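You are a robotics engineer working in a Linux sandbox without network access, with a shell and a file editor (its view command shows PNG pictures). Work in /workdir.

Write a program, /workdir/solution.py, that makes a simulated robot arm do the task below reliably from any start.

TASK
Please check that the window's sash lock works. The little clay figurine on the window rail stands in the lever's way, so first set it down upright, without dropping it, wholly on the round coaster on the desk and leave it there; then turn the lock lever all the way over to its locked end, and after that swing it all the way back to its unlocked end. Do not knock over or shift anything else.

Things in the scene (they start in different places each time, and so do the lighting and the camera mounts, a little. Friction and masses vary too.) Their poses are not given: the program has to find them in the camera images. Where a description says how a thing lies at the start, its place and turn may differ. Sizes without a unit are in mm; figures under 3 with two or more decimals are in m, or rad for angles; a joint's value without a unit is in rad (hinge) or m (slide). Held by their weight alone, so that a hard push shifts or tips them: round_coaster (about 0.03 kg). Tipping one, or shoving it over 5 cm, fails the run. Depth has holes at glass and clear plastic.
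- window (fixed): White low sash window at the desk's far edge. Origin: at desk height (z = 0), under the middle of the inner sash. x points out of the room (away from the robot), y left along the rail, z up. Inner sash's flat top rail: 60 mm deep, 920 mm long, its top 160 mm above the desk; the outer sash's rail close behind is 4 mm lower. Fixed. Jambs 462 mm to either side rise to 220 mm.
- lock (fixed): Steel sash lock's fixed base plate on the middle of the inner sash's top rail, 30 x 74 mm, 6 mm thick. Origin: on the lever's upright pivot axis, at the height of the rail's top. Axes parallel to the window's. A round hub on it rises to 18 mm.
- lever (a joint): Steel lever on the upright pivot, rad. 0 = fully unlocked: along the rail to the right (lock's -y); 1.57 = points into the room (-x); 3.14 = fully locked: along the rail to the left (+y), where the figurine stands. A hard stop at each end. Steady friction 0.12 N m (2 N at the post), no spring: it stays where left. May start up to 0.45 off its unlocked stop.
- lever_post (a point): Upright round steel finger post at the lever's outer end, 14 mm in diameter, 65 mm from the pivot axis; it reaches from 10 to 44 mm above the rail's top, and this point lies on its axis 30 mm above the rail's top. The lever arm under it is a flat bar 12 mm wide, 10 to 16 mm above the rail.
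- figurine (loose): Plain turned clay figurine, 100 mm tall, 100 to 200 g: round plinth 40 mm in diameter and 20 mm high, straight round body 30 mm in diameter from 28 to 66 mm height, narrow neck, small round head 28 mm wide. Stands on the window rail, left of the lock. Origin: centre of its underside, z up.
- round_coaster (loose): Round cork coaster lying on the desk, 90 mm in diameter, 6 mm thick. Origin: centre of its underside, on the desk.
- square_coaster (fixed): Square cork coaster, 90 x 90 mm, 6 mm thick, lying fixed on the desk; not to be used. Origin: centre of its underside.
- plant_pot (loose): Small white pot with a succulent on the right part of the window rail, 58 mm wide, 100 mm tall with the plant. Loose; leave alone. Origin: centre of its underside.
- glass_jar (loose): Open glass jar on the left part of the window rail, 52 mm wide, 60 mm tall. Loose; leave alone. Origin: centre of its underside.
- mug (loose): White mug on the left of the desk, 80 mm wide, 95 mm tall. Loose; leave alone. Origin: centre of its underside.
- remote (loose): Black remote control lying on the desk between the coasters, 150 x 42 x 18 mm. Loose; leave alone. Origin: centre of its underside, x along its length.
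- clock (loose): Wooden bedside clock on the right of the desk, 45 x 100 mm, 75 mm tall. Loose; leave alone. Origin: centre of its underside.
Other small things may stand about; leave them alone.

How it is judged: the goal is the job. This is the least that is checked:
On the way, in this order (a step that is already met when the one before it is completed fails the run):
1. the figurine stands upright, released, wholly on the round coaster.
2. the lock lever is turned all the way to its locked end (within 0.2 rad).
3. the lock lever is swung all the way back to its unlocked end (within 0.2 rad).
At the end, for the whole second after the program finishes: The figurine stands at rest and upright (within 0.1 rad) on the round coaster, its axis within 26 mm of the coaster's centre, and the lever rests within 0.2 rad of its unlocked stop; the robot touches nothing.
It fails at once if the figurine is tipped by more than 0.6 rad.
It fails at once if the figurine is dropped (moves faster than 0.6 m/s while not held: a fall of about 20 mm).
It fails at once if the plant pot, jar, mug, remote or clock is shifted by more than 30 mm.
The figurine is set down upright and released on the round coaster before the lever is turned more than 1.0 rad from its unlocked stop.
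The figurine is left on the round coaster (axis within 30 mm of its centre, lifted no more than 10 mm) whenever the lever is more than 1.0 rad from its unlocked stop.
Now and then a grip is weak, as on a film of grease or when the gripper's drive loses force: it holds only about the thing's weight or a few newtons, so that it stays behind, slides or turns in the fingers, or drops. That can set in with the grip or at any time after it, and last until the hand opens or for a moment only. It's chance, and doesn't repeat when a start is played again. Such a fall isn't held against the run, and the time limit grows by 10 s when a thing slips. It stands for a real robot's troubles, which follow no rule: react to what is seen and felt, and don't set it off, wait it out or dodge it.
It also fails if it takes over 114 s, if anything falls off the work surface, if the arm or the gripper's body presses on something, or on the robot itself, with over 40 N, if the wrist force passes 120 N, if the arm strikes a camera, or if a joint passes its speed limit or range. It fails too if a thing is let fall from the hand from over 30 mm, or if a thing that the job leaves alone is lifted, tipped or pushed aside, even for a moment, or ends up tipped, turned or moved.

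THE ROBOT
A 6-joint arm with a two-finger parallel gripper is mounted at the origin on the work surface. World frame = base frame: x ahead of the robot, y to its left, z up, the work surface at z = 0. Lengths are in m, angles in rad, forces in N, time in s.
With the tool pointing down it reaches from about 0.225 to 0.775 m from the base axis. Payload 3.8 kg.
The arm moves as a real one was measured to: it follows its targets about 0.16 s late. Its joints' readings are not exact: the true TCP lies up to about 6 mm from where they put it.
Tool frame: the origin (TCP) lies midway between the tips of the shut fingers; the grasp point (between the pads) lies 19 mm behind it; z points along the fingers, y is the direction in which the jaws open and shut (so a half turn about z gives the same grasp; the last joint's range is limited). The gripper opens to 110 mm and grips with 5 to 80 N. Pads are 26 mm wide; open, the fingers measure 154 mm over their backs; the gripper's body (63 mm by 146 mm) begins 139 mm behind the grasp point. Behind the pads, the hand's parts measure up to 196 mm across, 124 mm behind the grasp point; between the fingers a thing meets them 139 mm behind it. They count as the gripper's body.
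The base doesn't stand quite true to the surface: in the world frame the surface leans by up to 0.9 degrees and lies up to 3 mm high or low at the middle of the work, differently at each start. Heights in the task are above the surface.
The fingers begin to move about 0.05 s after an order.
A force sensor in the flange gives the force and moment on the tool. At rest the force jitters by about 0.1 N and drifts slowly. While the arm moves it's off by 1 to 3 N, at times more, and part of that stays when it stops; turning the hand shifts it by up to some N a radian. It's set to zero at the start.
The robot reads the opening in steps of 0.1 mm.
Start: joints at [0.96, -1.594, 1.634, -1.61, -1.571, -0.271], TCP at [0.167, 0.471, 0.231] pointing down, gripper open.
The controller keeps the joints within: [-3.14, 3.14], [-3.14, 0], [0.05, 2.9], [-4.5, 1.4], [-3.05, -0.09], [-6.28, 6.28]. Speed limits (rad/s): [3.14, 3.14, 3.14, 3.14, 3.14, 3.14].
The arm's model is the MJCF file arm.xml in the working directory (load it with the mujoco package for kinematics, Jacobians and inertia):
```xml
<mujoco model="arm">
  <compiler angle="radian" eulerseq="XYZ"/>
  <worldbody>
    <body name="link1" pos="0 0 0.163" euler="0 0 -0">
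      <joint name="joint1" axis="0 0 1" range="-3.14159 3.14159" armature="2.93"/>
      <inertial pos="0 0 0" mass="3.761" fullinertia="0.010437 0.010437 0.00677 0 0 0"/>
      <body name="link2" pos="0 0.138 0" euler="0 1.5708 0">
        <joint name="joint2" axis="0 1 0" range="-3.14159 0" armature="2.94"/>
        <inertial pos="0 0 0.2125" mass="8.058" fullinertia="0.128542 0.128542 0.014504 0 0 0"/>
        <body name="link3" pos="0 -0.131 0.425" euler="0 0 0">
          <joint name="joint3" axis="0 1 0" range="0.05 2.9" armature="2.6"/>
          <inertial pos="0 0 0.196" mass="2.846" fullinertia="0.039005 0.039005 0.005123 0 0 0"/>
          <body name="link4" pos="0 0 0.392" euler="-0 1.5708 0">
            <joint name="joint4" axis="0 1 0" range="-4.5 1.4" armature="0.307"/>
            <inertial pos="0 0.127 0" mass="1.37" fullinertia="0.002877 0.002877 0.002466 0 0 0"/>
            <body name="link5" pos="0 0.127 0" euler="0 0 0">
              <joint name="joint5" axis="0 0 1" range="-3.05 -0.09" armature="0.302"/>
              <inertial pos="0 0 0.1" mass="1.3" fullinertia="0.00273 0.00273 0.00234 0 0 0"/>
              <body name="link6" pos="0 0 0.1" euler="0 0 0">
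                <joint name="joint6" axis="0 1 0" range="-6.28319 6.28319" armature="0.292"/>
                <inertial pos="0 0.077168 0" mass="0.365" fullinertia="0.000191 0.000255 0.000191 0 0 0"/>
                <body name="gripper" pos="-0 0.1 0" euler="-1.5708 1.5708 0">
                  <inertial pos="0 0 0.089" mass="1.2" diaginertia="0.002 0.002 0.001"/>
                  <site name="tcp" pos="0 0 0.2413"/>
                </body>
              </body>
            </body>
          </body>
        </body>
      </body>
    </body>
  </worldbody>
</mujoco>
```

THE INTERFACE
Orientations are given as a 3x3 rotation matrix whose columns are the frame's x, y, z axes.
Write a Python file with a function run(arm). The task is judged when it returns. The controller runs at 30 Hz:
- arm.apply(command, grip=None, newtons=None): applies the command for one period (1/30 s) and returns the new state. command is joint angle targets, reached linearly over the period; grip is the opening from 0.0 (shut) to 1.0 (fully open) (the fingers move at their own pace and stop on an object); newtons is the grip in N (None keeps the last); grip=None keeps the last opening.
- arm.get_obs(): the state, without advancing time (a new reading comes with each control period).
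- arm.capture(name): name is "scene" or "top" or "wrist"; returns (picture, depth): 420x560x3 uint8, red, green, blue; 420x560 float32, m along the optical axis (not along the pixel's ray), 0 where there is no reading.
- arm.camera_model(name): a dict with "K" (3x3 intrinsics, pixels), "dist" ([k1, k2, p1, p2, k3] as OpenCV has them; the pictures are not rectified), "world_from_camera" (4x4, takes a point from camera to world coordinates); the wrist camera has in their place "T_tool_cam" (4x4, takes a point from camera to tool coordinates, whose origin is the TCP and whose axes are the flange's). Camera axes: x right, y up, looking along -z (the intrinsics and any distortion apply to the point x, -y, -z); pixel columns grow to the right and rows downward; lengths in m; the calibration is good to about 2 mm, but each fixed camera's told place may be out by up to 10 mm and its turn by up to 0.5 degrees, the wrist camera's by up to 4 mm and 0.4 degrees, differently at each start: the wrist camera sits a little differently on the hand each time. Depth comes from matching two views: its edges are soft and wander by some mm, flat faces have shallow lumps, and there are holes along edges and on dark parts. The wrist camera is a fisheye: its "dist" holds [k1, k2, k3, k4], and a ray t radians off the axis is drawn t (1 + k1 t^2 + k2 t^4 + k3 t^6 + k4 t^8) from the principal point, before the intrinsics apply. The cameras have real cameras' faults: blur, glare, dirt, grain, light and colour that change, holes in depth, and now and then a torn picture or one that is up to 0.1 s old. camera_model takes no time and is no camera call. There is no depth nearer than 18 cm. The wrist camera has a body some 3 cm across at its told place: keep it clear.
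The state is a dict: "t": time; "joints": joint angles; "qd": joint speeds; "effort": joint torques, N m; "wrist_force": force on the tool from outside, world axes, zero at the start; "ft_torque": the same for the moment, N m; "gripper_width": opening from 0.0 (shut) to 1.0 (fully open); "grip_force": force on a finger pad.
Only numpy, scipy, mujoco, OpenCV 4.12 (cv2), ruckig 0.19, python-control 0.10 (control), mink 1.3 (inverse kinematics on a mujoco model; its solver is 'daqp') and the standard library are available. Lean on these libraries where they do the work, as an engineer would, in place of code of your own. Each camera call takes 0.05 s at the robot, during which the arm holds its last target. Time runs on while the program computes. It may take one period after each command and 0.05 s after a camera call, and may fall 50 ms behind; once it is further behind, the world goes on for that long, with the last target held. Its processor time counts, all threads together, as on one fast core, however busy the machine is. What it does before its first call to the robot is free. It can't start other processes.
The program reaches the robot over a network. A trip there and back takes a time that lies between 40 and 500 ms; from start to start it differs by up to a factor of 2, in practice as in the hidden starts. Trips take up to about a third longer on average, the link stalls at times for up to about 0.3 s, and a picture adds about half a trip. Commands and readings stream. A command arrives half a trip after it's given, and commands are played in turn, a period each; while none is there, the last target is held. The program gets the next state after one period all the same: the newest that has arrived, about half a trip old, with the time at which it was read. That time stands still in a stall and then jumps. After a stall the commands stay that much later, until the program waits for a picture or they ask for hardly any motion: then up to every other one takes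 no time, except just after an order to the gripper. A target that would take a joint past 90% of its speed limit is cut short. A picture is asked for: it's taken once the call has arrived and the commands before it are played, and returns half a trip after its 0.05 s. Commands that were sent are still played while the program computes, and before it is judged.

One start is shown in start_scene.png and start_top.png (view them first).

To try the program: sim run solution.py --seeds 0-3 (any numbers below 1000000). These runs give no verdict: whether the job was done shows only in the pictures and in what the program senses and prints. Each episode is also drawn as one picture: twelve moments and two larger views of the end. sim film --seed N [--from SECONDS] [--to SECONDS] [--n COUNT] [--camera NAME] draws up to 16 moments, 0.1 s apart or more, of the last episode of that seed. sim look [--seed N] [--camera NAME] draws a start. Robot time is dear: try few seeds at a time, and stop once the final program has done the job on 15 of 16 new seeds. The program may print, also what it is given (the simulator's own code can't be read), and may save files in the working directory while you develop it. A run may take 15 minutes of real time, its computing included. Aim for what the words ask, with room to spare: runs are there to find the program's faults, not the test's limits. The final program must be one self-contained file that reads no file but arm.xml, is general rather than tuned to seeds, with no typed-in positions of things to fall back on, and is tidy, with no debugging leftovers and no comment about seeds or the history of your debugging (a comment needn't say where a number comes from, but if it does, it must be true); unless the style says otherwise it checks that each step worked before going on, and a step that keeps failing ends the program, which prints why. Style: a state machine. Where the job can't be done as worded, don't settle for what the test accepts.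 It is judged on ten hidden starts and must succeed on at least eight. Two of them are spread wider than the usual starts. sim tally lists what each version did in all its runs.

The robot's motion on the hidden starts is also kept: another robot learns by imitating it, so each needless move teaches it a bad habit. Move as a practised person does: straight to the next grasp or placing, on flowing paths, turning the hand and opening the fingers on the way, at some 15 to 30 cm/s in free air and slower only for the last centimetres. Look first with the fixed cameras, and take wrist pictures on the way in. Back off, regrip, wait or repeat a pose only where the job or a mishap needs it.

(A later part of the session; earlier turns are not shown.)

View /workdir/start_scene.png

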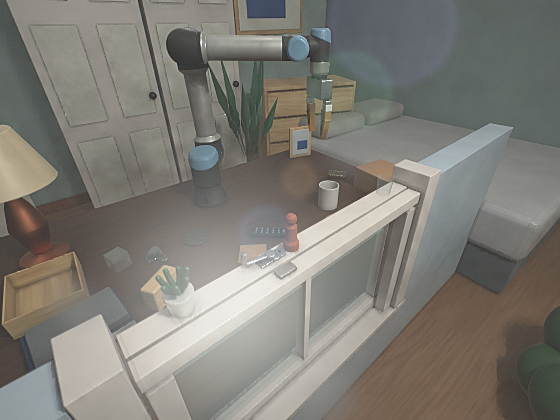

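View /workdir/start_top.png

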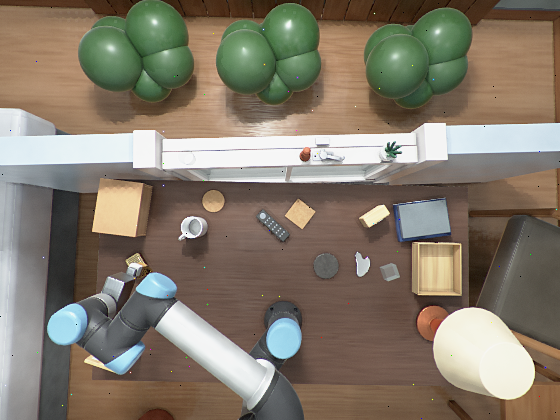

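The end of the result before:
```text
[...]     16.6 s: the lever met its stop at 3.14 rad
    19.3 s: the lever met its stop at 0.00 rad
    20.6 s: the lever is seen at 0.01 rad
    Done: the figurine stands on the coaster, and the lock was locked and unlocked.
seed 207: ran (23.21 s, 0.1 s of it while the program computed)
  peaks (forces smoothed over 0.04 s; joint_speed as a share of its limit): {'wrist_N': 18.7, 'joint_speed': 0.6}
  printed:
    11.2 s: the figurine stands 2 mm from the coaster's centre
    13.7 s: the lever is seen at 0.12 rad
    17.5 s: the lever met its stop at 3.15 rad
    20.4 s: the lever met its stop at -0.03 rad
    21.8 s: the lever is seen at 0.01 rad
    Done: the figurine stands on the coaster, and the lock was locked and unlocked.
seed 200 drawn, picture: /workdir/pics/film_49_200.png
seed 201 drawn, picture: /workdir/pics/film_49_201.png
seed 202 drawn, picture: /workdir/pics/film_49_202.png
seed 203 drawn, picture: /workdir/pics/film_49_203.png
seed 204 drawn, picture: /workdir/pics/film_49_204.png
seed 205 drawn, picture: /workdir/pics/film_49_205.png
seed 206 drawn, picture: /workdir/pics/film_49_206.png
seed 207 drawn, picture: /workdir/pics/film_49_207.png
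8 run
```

```bash
cd /workdir; sim run solution.py --seeds 208-215 | grep -v drawn; python - <<'E'
import cv2,glob,numpy as np
ims=[cv2.imread(glob.glob(f'pics/film_*_{s}.png')[0])[675:,600:][110:300,90:510] for s in range(200,216)]
cv2.imwrite('pics/a.png',np.vstack([np.hstack(ims[i:i+4]) for i in range(0,16,4)]))
ims=[cv2.imread(glob.glob(f'pics/film_*_{s}.png')[0])[675:,:600][40:290,130:400] for s in range(200,216)]
cv2.imwrite('pics/b.png',cv2.resize(np.vstack([np.hstack(ims[i:i+4]) for i in range(0,16,4)]),None,fx=1.5,fy=1.5))
E
```

View /workdir/pics/a.png

View /workdir/pics/b.png

```text
seed 208: ran (23.45 s, 0.21 s of it while the program computed)
  peaks (forces smoothed over 0.04 s; joint_speed as a share of its limit): {'wrist_N': 21.57, 'joint_speed': 0.6}
  printed:
    11.4 s: the figurine stands 0 mm from the coaster's centre
    14.3 s: the lever is seen at 0.43 rad
    17.9 s: the lever met its stop at 3.14 rad
    20.7 s: the lever met its stop at -0.01 rad
    22.1 s: the lever is seen at 0.01 rad
    Done: the figurine stands on the coaster, and the lock was locked and unlocked.
seed 209: ran (24.57 s, 0.16 s of it while the program computed)
  peaks (forces smoothed over 0.04 s; joint_speed as a share of its limit): {'wrist_N': 26.17, 'joint_speed': 0.6}
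  printed:
    11.9 s: the figurine stands 1 mm from the coaster's centre
    15.2 s: the lever is seen at 0.22 rad
    19.0 s: the lever met its stop at 3.13 rad
    21.7 s: the lever met its stop at 0.00 rad
    23.2 s: the lever is seen at -0.01 rad
    Done: the figurine stands on the coaster, and the lock was locked and unlocked.
seed 210: ran (24.4 s, 0.16 s of it while the program computed)
  peaks (forces smoothed over 0.04 s; joint_speed as a share of its limit): {'wrist_N': 26.94, 'joint_speed': 0.6}
  printed:
    11.8 s: the figurine stands 1 mm from the coaster's centre
    15.0 s: the lever is seen at 0.04 rad
    18.9 s: the lever met its stop at 3.14 rad
    21.6 s: the lever met its stop at -0.00 rad
    23.0 s: the lever is seen at 0.01 rad
    Done: the figurine stands on the coaster, and the lock was locked and unlocked.
seed 211: ran (24.38 s, 0.19 s of it while the program computed)
  peaks (forces smoothed over 0.04 s; joint_speed as a share of its limit): {'wrist_N': 25.14, 'joint_speed': 0.6}
  printed:
    11.9 s: the figurine stands 2 mm from the coaster's centre
    15.3 s: the lever is seen at 0.27 rad
    18.9 s: the lever met its stop at 3.11 rad
    21.5 s: the lever met its stop at 0.01 rad
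    23.0 s: the lever is seen at 0.00 rad
    Done: the figurine stands on the coaster, and the lock was locked and unlocked.
seed 212: ran (25.27 s, 0.09 s of it while the program computed)
  peaks (forces smoothed over 0.04 s; joint_speed as a share of its limit): {'wrist_N': 29.12, 'joint_speed': 0.6}
  printed:
    11.8 s: the figurine stands 4 mm from the coaster's centre
    15.2 s: the lever is seen at 0.19 rad
    19.4 s: the lever met its stop at 3.16 rad
    22.3 s: the lever met its stop at -0.01 rad
    23.8 s: the lever is seen at 0.01 rad
    Done: the figurine stands on the coaster, and the lock was locked and unlocked.
seed 213: ran (22.37 s, 0.24 s of it while the program computed)
  peaks (forces smoothed over 0.04 s; joint_speed as a share of its limit): {'wrist_N': 23.08, 'joint_speed': 0.6}
  printed:
    10.2 s: the figurine stands 1 mm from the coaster's centre
    12.9 s: the lever is seen at 0.19 rad
    16.8 s: the lever met its stop at 3.14 rad
    19.6 s: the lever met its stop at -0.01 rad
    21.0 s: the lever is seen at 0.01 rad
    Done: the figurine stands on the coaster, and the lock was locked and unlocked.
seed 214: ran (24.02 s, 0.12 s of it while the program computed)
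  peaks (forces smoothed over 0.04 s; joint_speed as a share of its limit): {'wrist_N': 17.96, 'joint_speed': 0.6}
  printed:
    11.5 s: the figurine stands 1 mm from the coaster's centre
    14.2 s: the lever is seen at 0.20 rad
    18.2 s: the lever met its stop at 3.13 rad
    21.1 s: the lever met its stop at -0.01 rad
    22.6 s: the lever is seen at 0.02 rad
    Done: the figurine stands on the coaster, and the lock was locked and unlocked.
seed 215: ran (23.79 s, 0.14 s of it while the program computed)
  peaks (forces smoothed over 0.04 s; joint_speed as a share of its limit): {'wrist_N': 22.73, 'joint_speed': 0.59}
  printed:
    11.3 s: the figurine stands 2 mm from the coaster's centre
    14.1 s: the lever is seen at 0.17 rad
    18.1 s: the lever met its stop at 3.17 rad
    21.0 s: the lever met its stop at -0.01 rad
    22.4 s: the lever is seen at -0.01 rad
    Done: the figurine stands on the coaster, and the lock was locked and unlocked.
8 run
```

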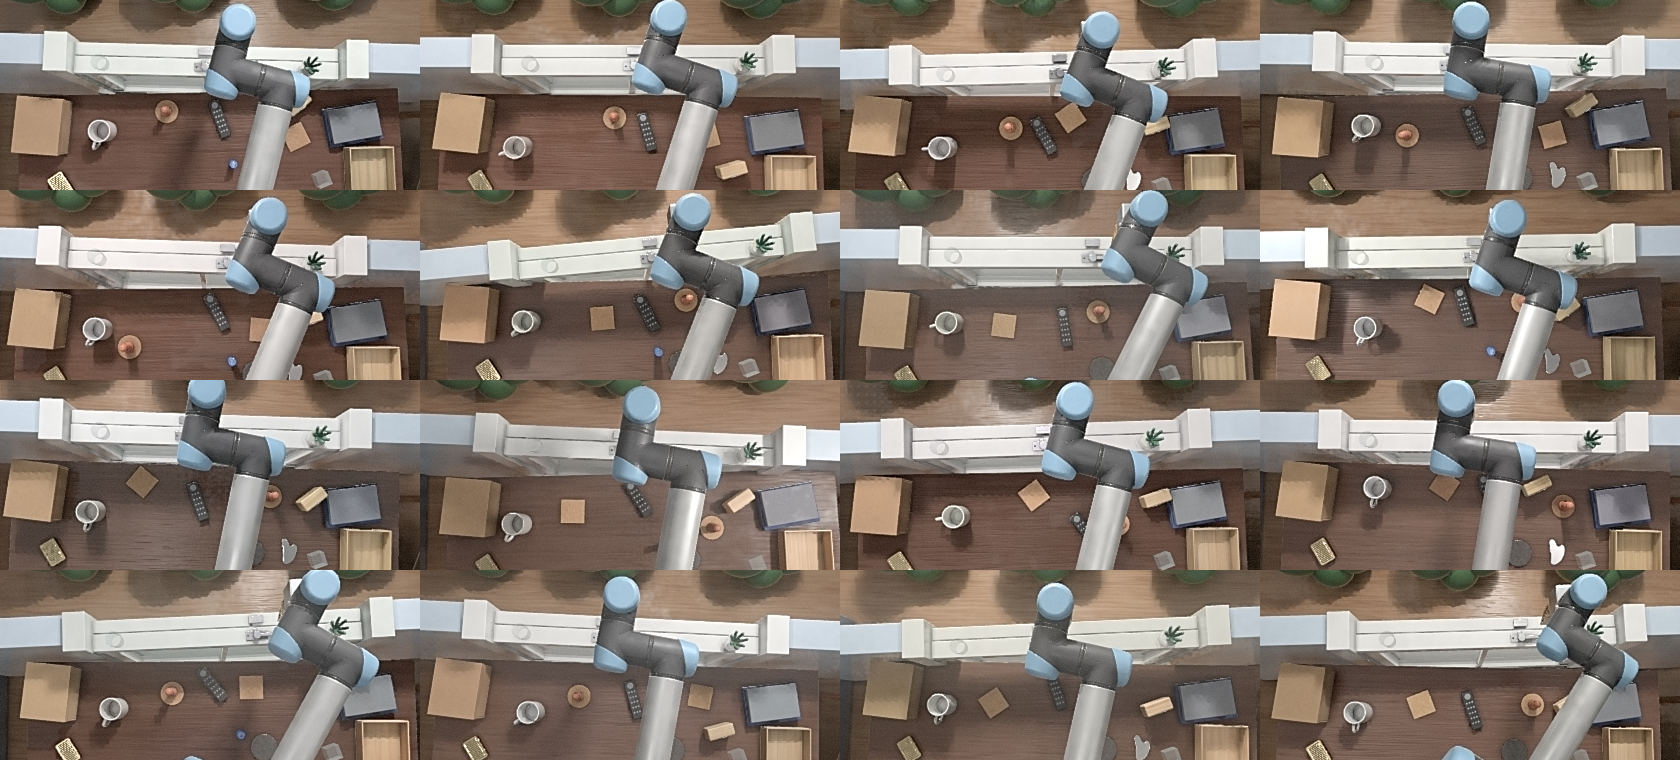

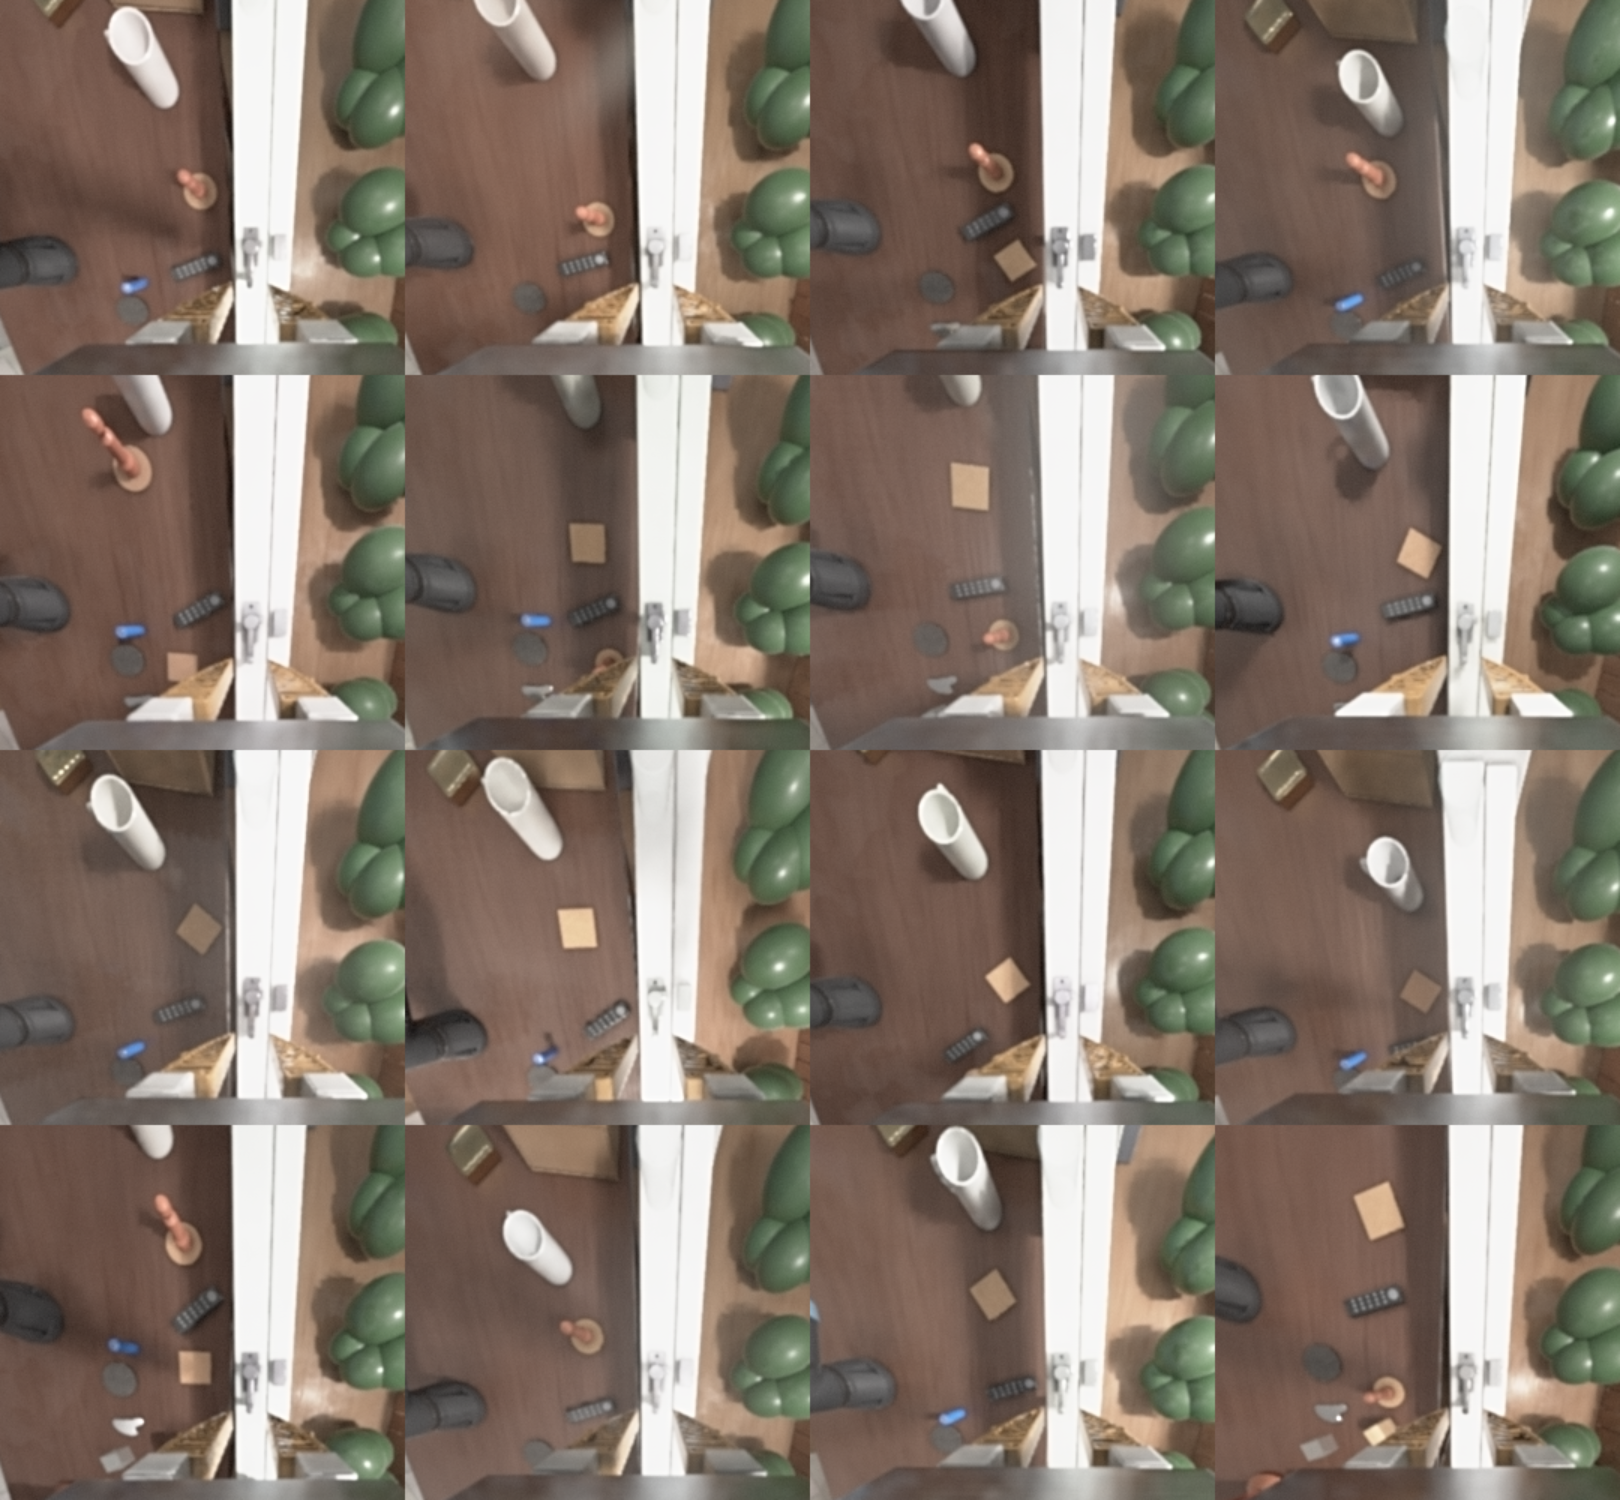

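```bash
cd /workdir; for s in 207 210 214; do sim film --seed $s --from 12 --to 19 --n 4 --camera wrist; done; sim film --seed 215 --from 13 --to 23 --n 8 --camera scene; python - <<'E'
import cv2,glob,numpy as np
ims=[cv2.imread(sorted(glob.glob(f'pics/part_*_{s}.png'))[-1]) for s in (207,210,214,215)]
ims=[cv2.resize(i,(1600,int(i.shape[0]*1600/i.shape[1]))) for i in ims]
cv2.imwrite('pics/a.png',np.vstack(ims))
E
sim tally solution.py; grep -n -i "dbg\|seed" solution.py
```

View /workdir/pics/a.png

```text
picture: /workdir/pics/part_2_207.png
picture: /workdir/pics/part_3_210.png
picture: /workdir/pics/part_4_214.png
picture: /workdir/pics/part_5_215.png
version 1, probe.py: 9 runs, on seeds 0-7,11; peak wrist force 0 N, highest fall 0 mm, largest shift of a thing to be left alone 0 mm
version 2, probe2.py: 4 runs, on seeds 8-11; peak wrist force 2 N, highest fall 0 mm, largest shift of a thing to be left alone 0 mm
version 3, dev.py: 3 runs, on seeds 0-2; peak wrist force 0 N, highest fall 0 mm, largest shift of a thing to be left alone 0 mm
version 4, dev.py: 3 runs, on seeds 0-2; peak wrist force 45 N, highest fall 0 mm, largest shift of a thing to be left alone 0 mm
version 5, dev.py: 6 runs, on seeds 2-7; peak wrist force 28 N, highest fall 0 mm, largest shift of a thing to be left alone 0 mm
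version 6, dev.py: 4 runs, on seeds 12-15; peak wrist force 6 N, highest fall 684 mm, largest shift of a thing to be left alone 0 mm
version 7, dev.py: 4 runs, on seeds 14-17; peak wrist force 67 N, highest fall 176 mm, largest shift of a thing to be left alone 0 mm
version 8, dev.py: 8 runs, on seeds 100-107; peak wrist force 29 N, highest fall 0 mm, largest shift of a thing to be left alone 0 mm
version 9, solution.py as it stands: 16 runs, on seeds 200-215; peak wrist force 29 N, highest fall 0 mm, largest shift of a thing to be left alone 0 mm
354:    seeds = points[::len(points) // 300 + 1]
355:    centre = seeds[tree.query_ball_point(seeds, 0.03, return_length=True).argmax()]
```

```text
read_image /workdir/pics/a.png failed: ret.returncode=1, ret.stderr=b'convert: the picture is 1600x4800 pixels; each side may be at most 4096\n'
```

```bash
cd /workdir; python - <<'E'
import cv2,glob,numpy as np
ims=[cv2.imread(sorted(glob.glob(f'pics/part_*_{s}.png'))[-1]) for s in (207,210,214,215)]
ims=[cv2.resize(i,(900,675)) for i in ims]
cv2.imwrite('pics/a.png',np.vstack([np.hstack(ims[:2]),np.hstack(ims[2:])]))
E
```

View /workdir/pics/a.png

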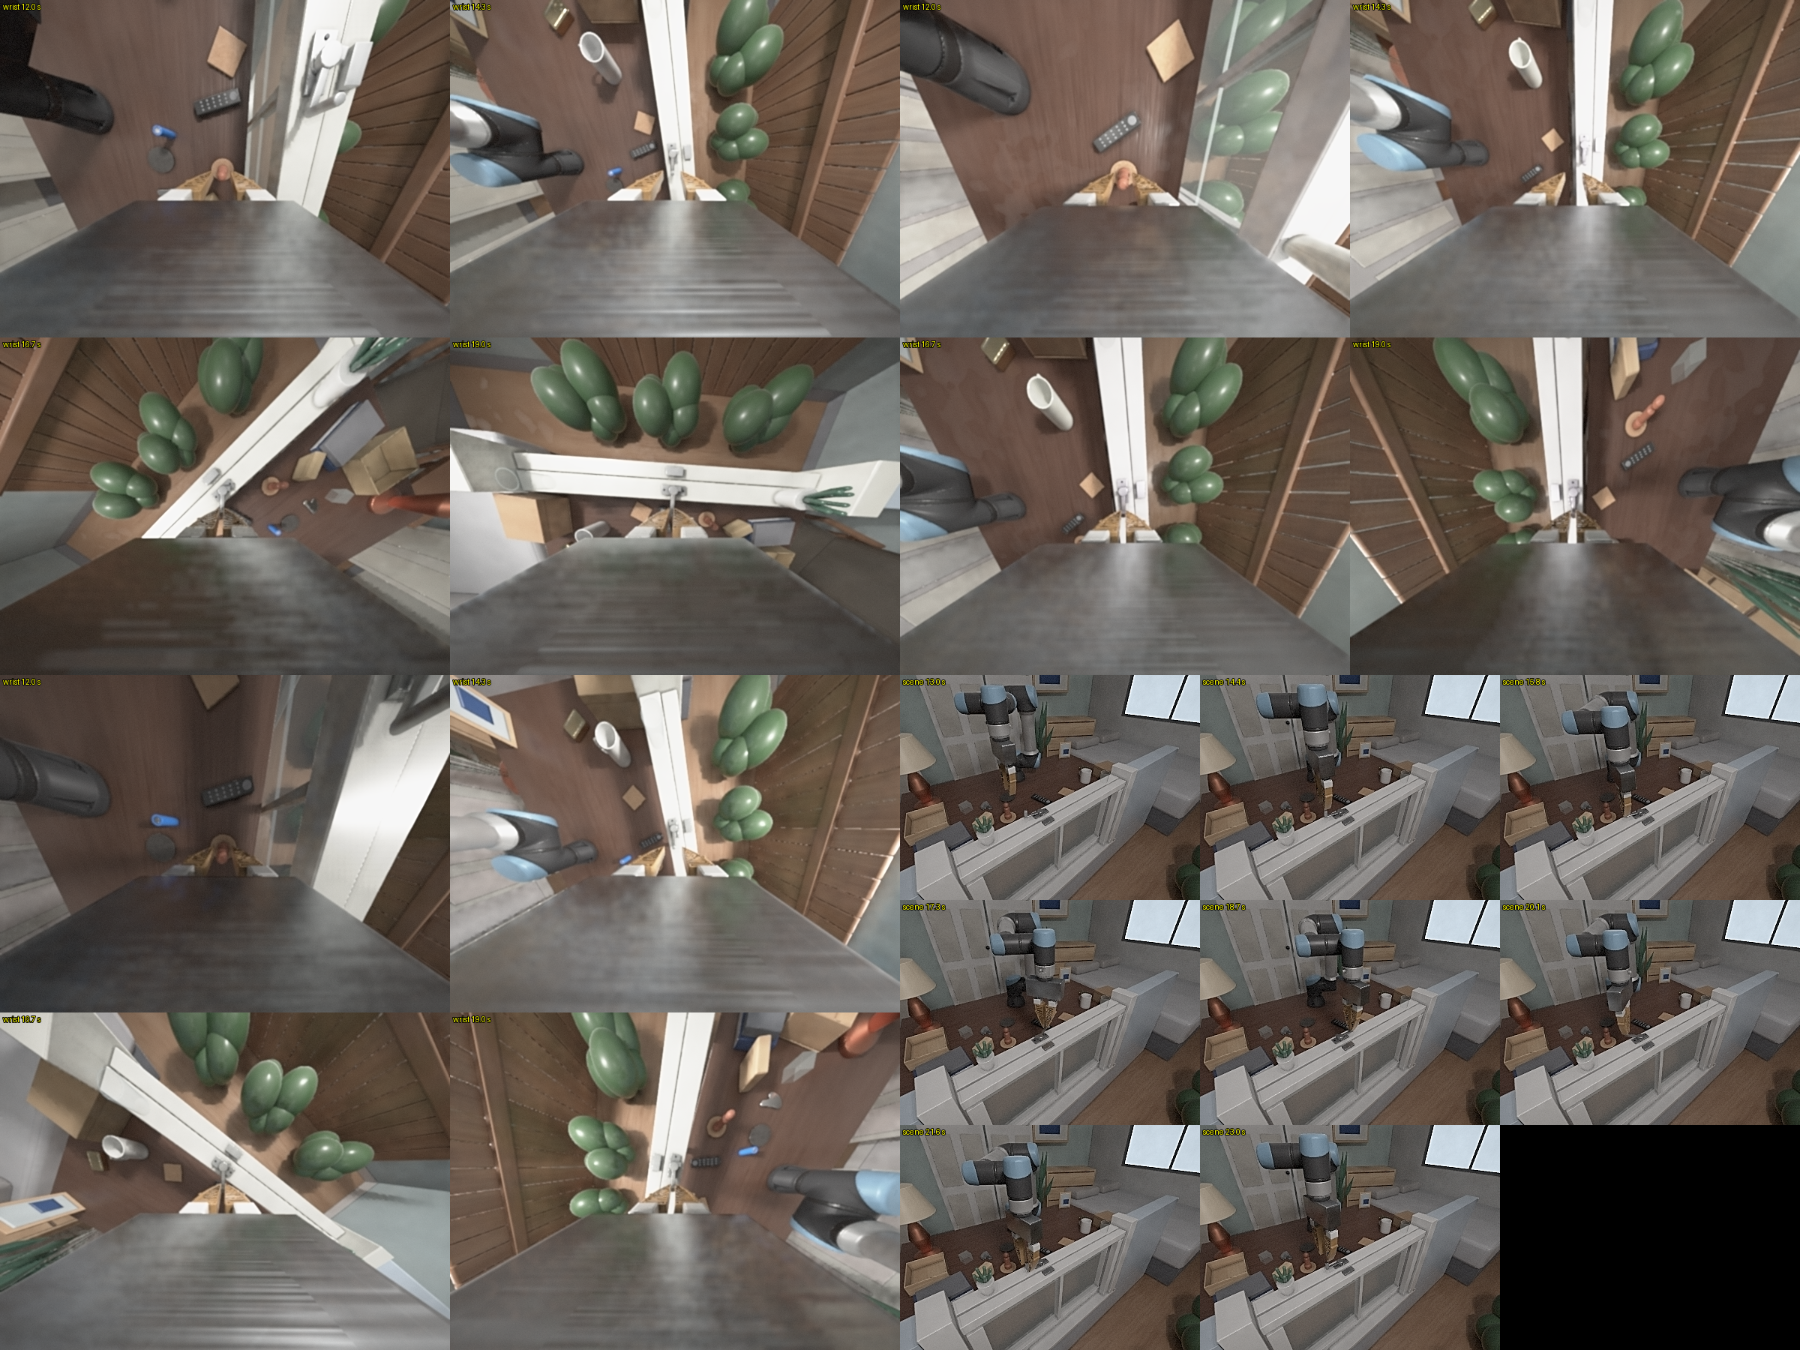

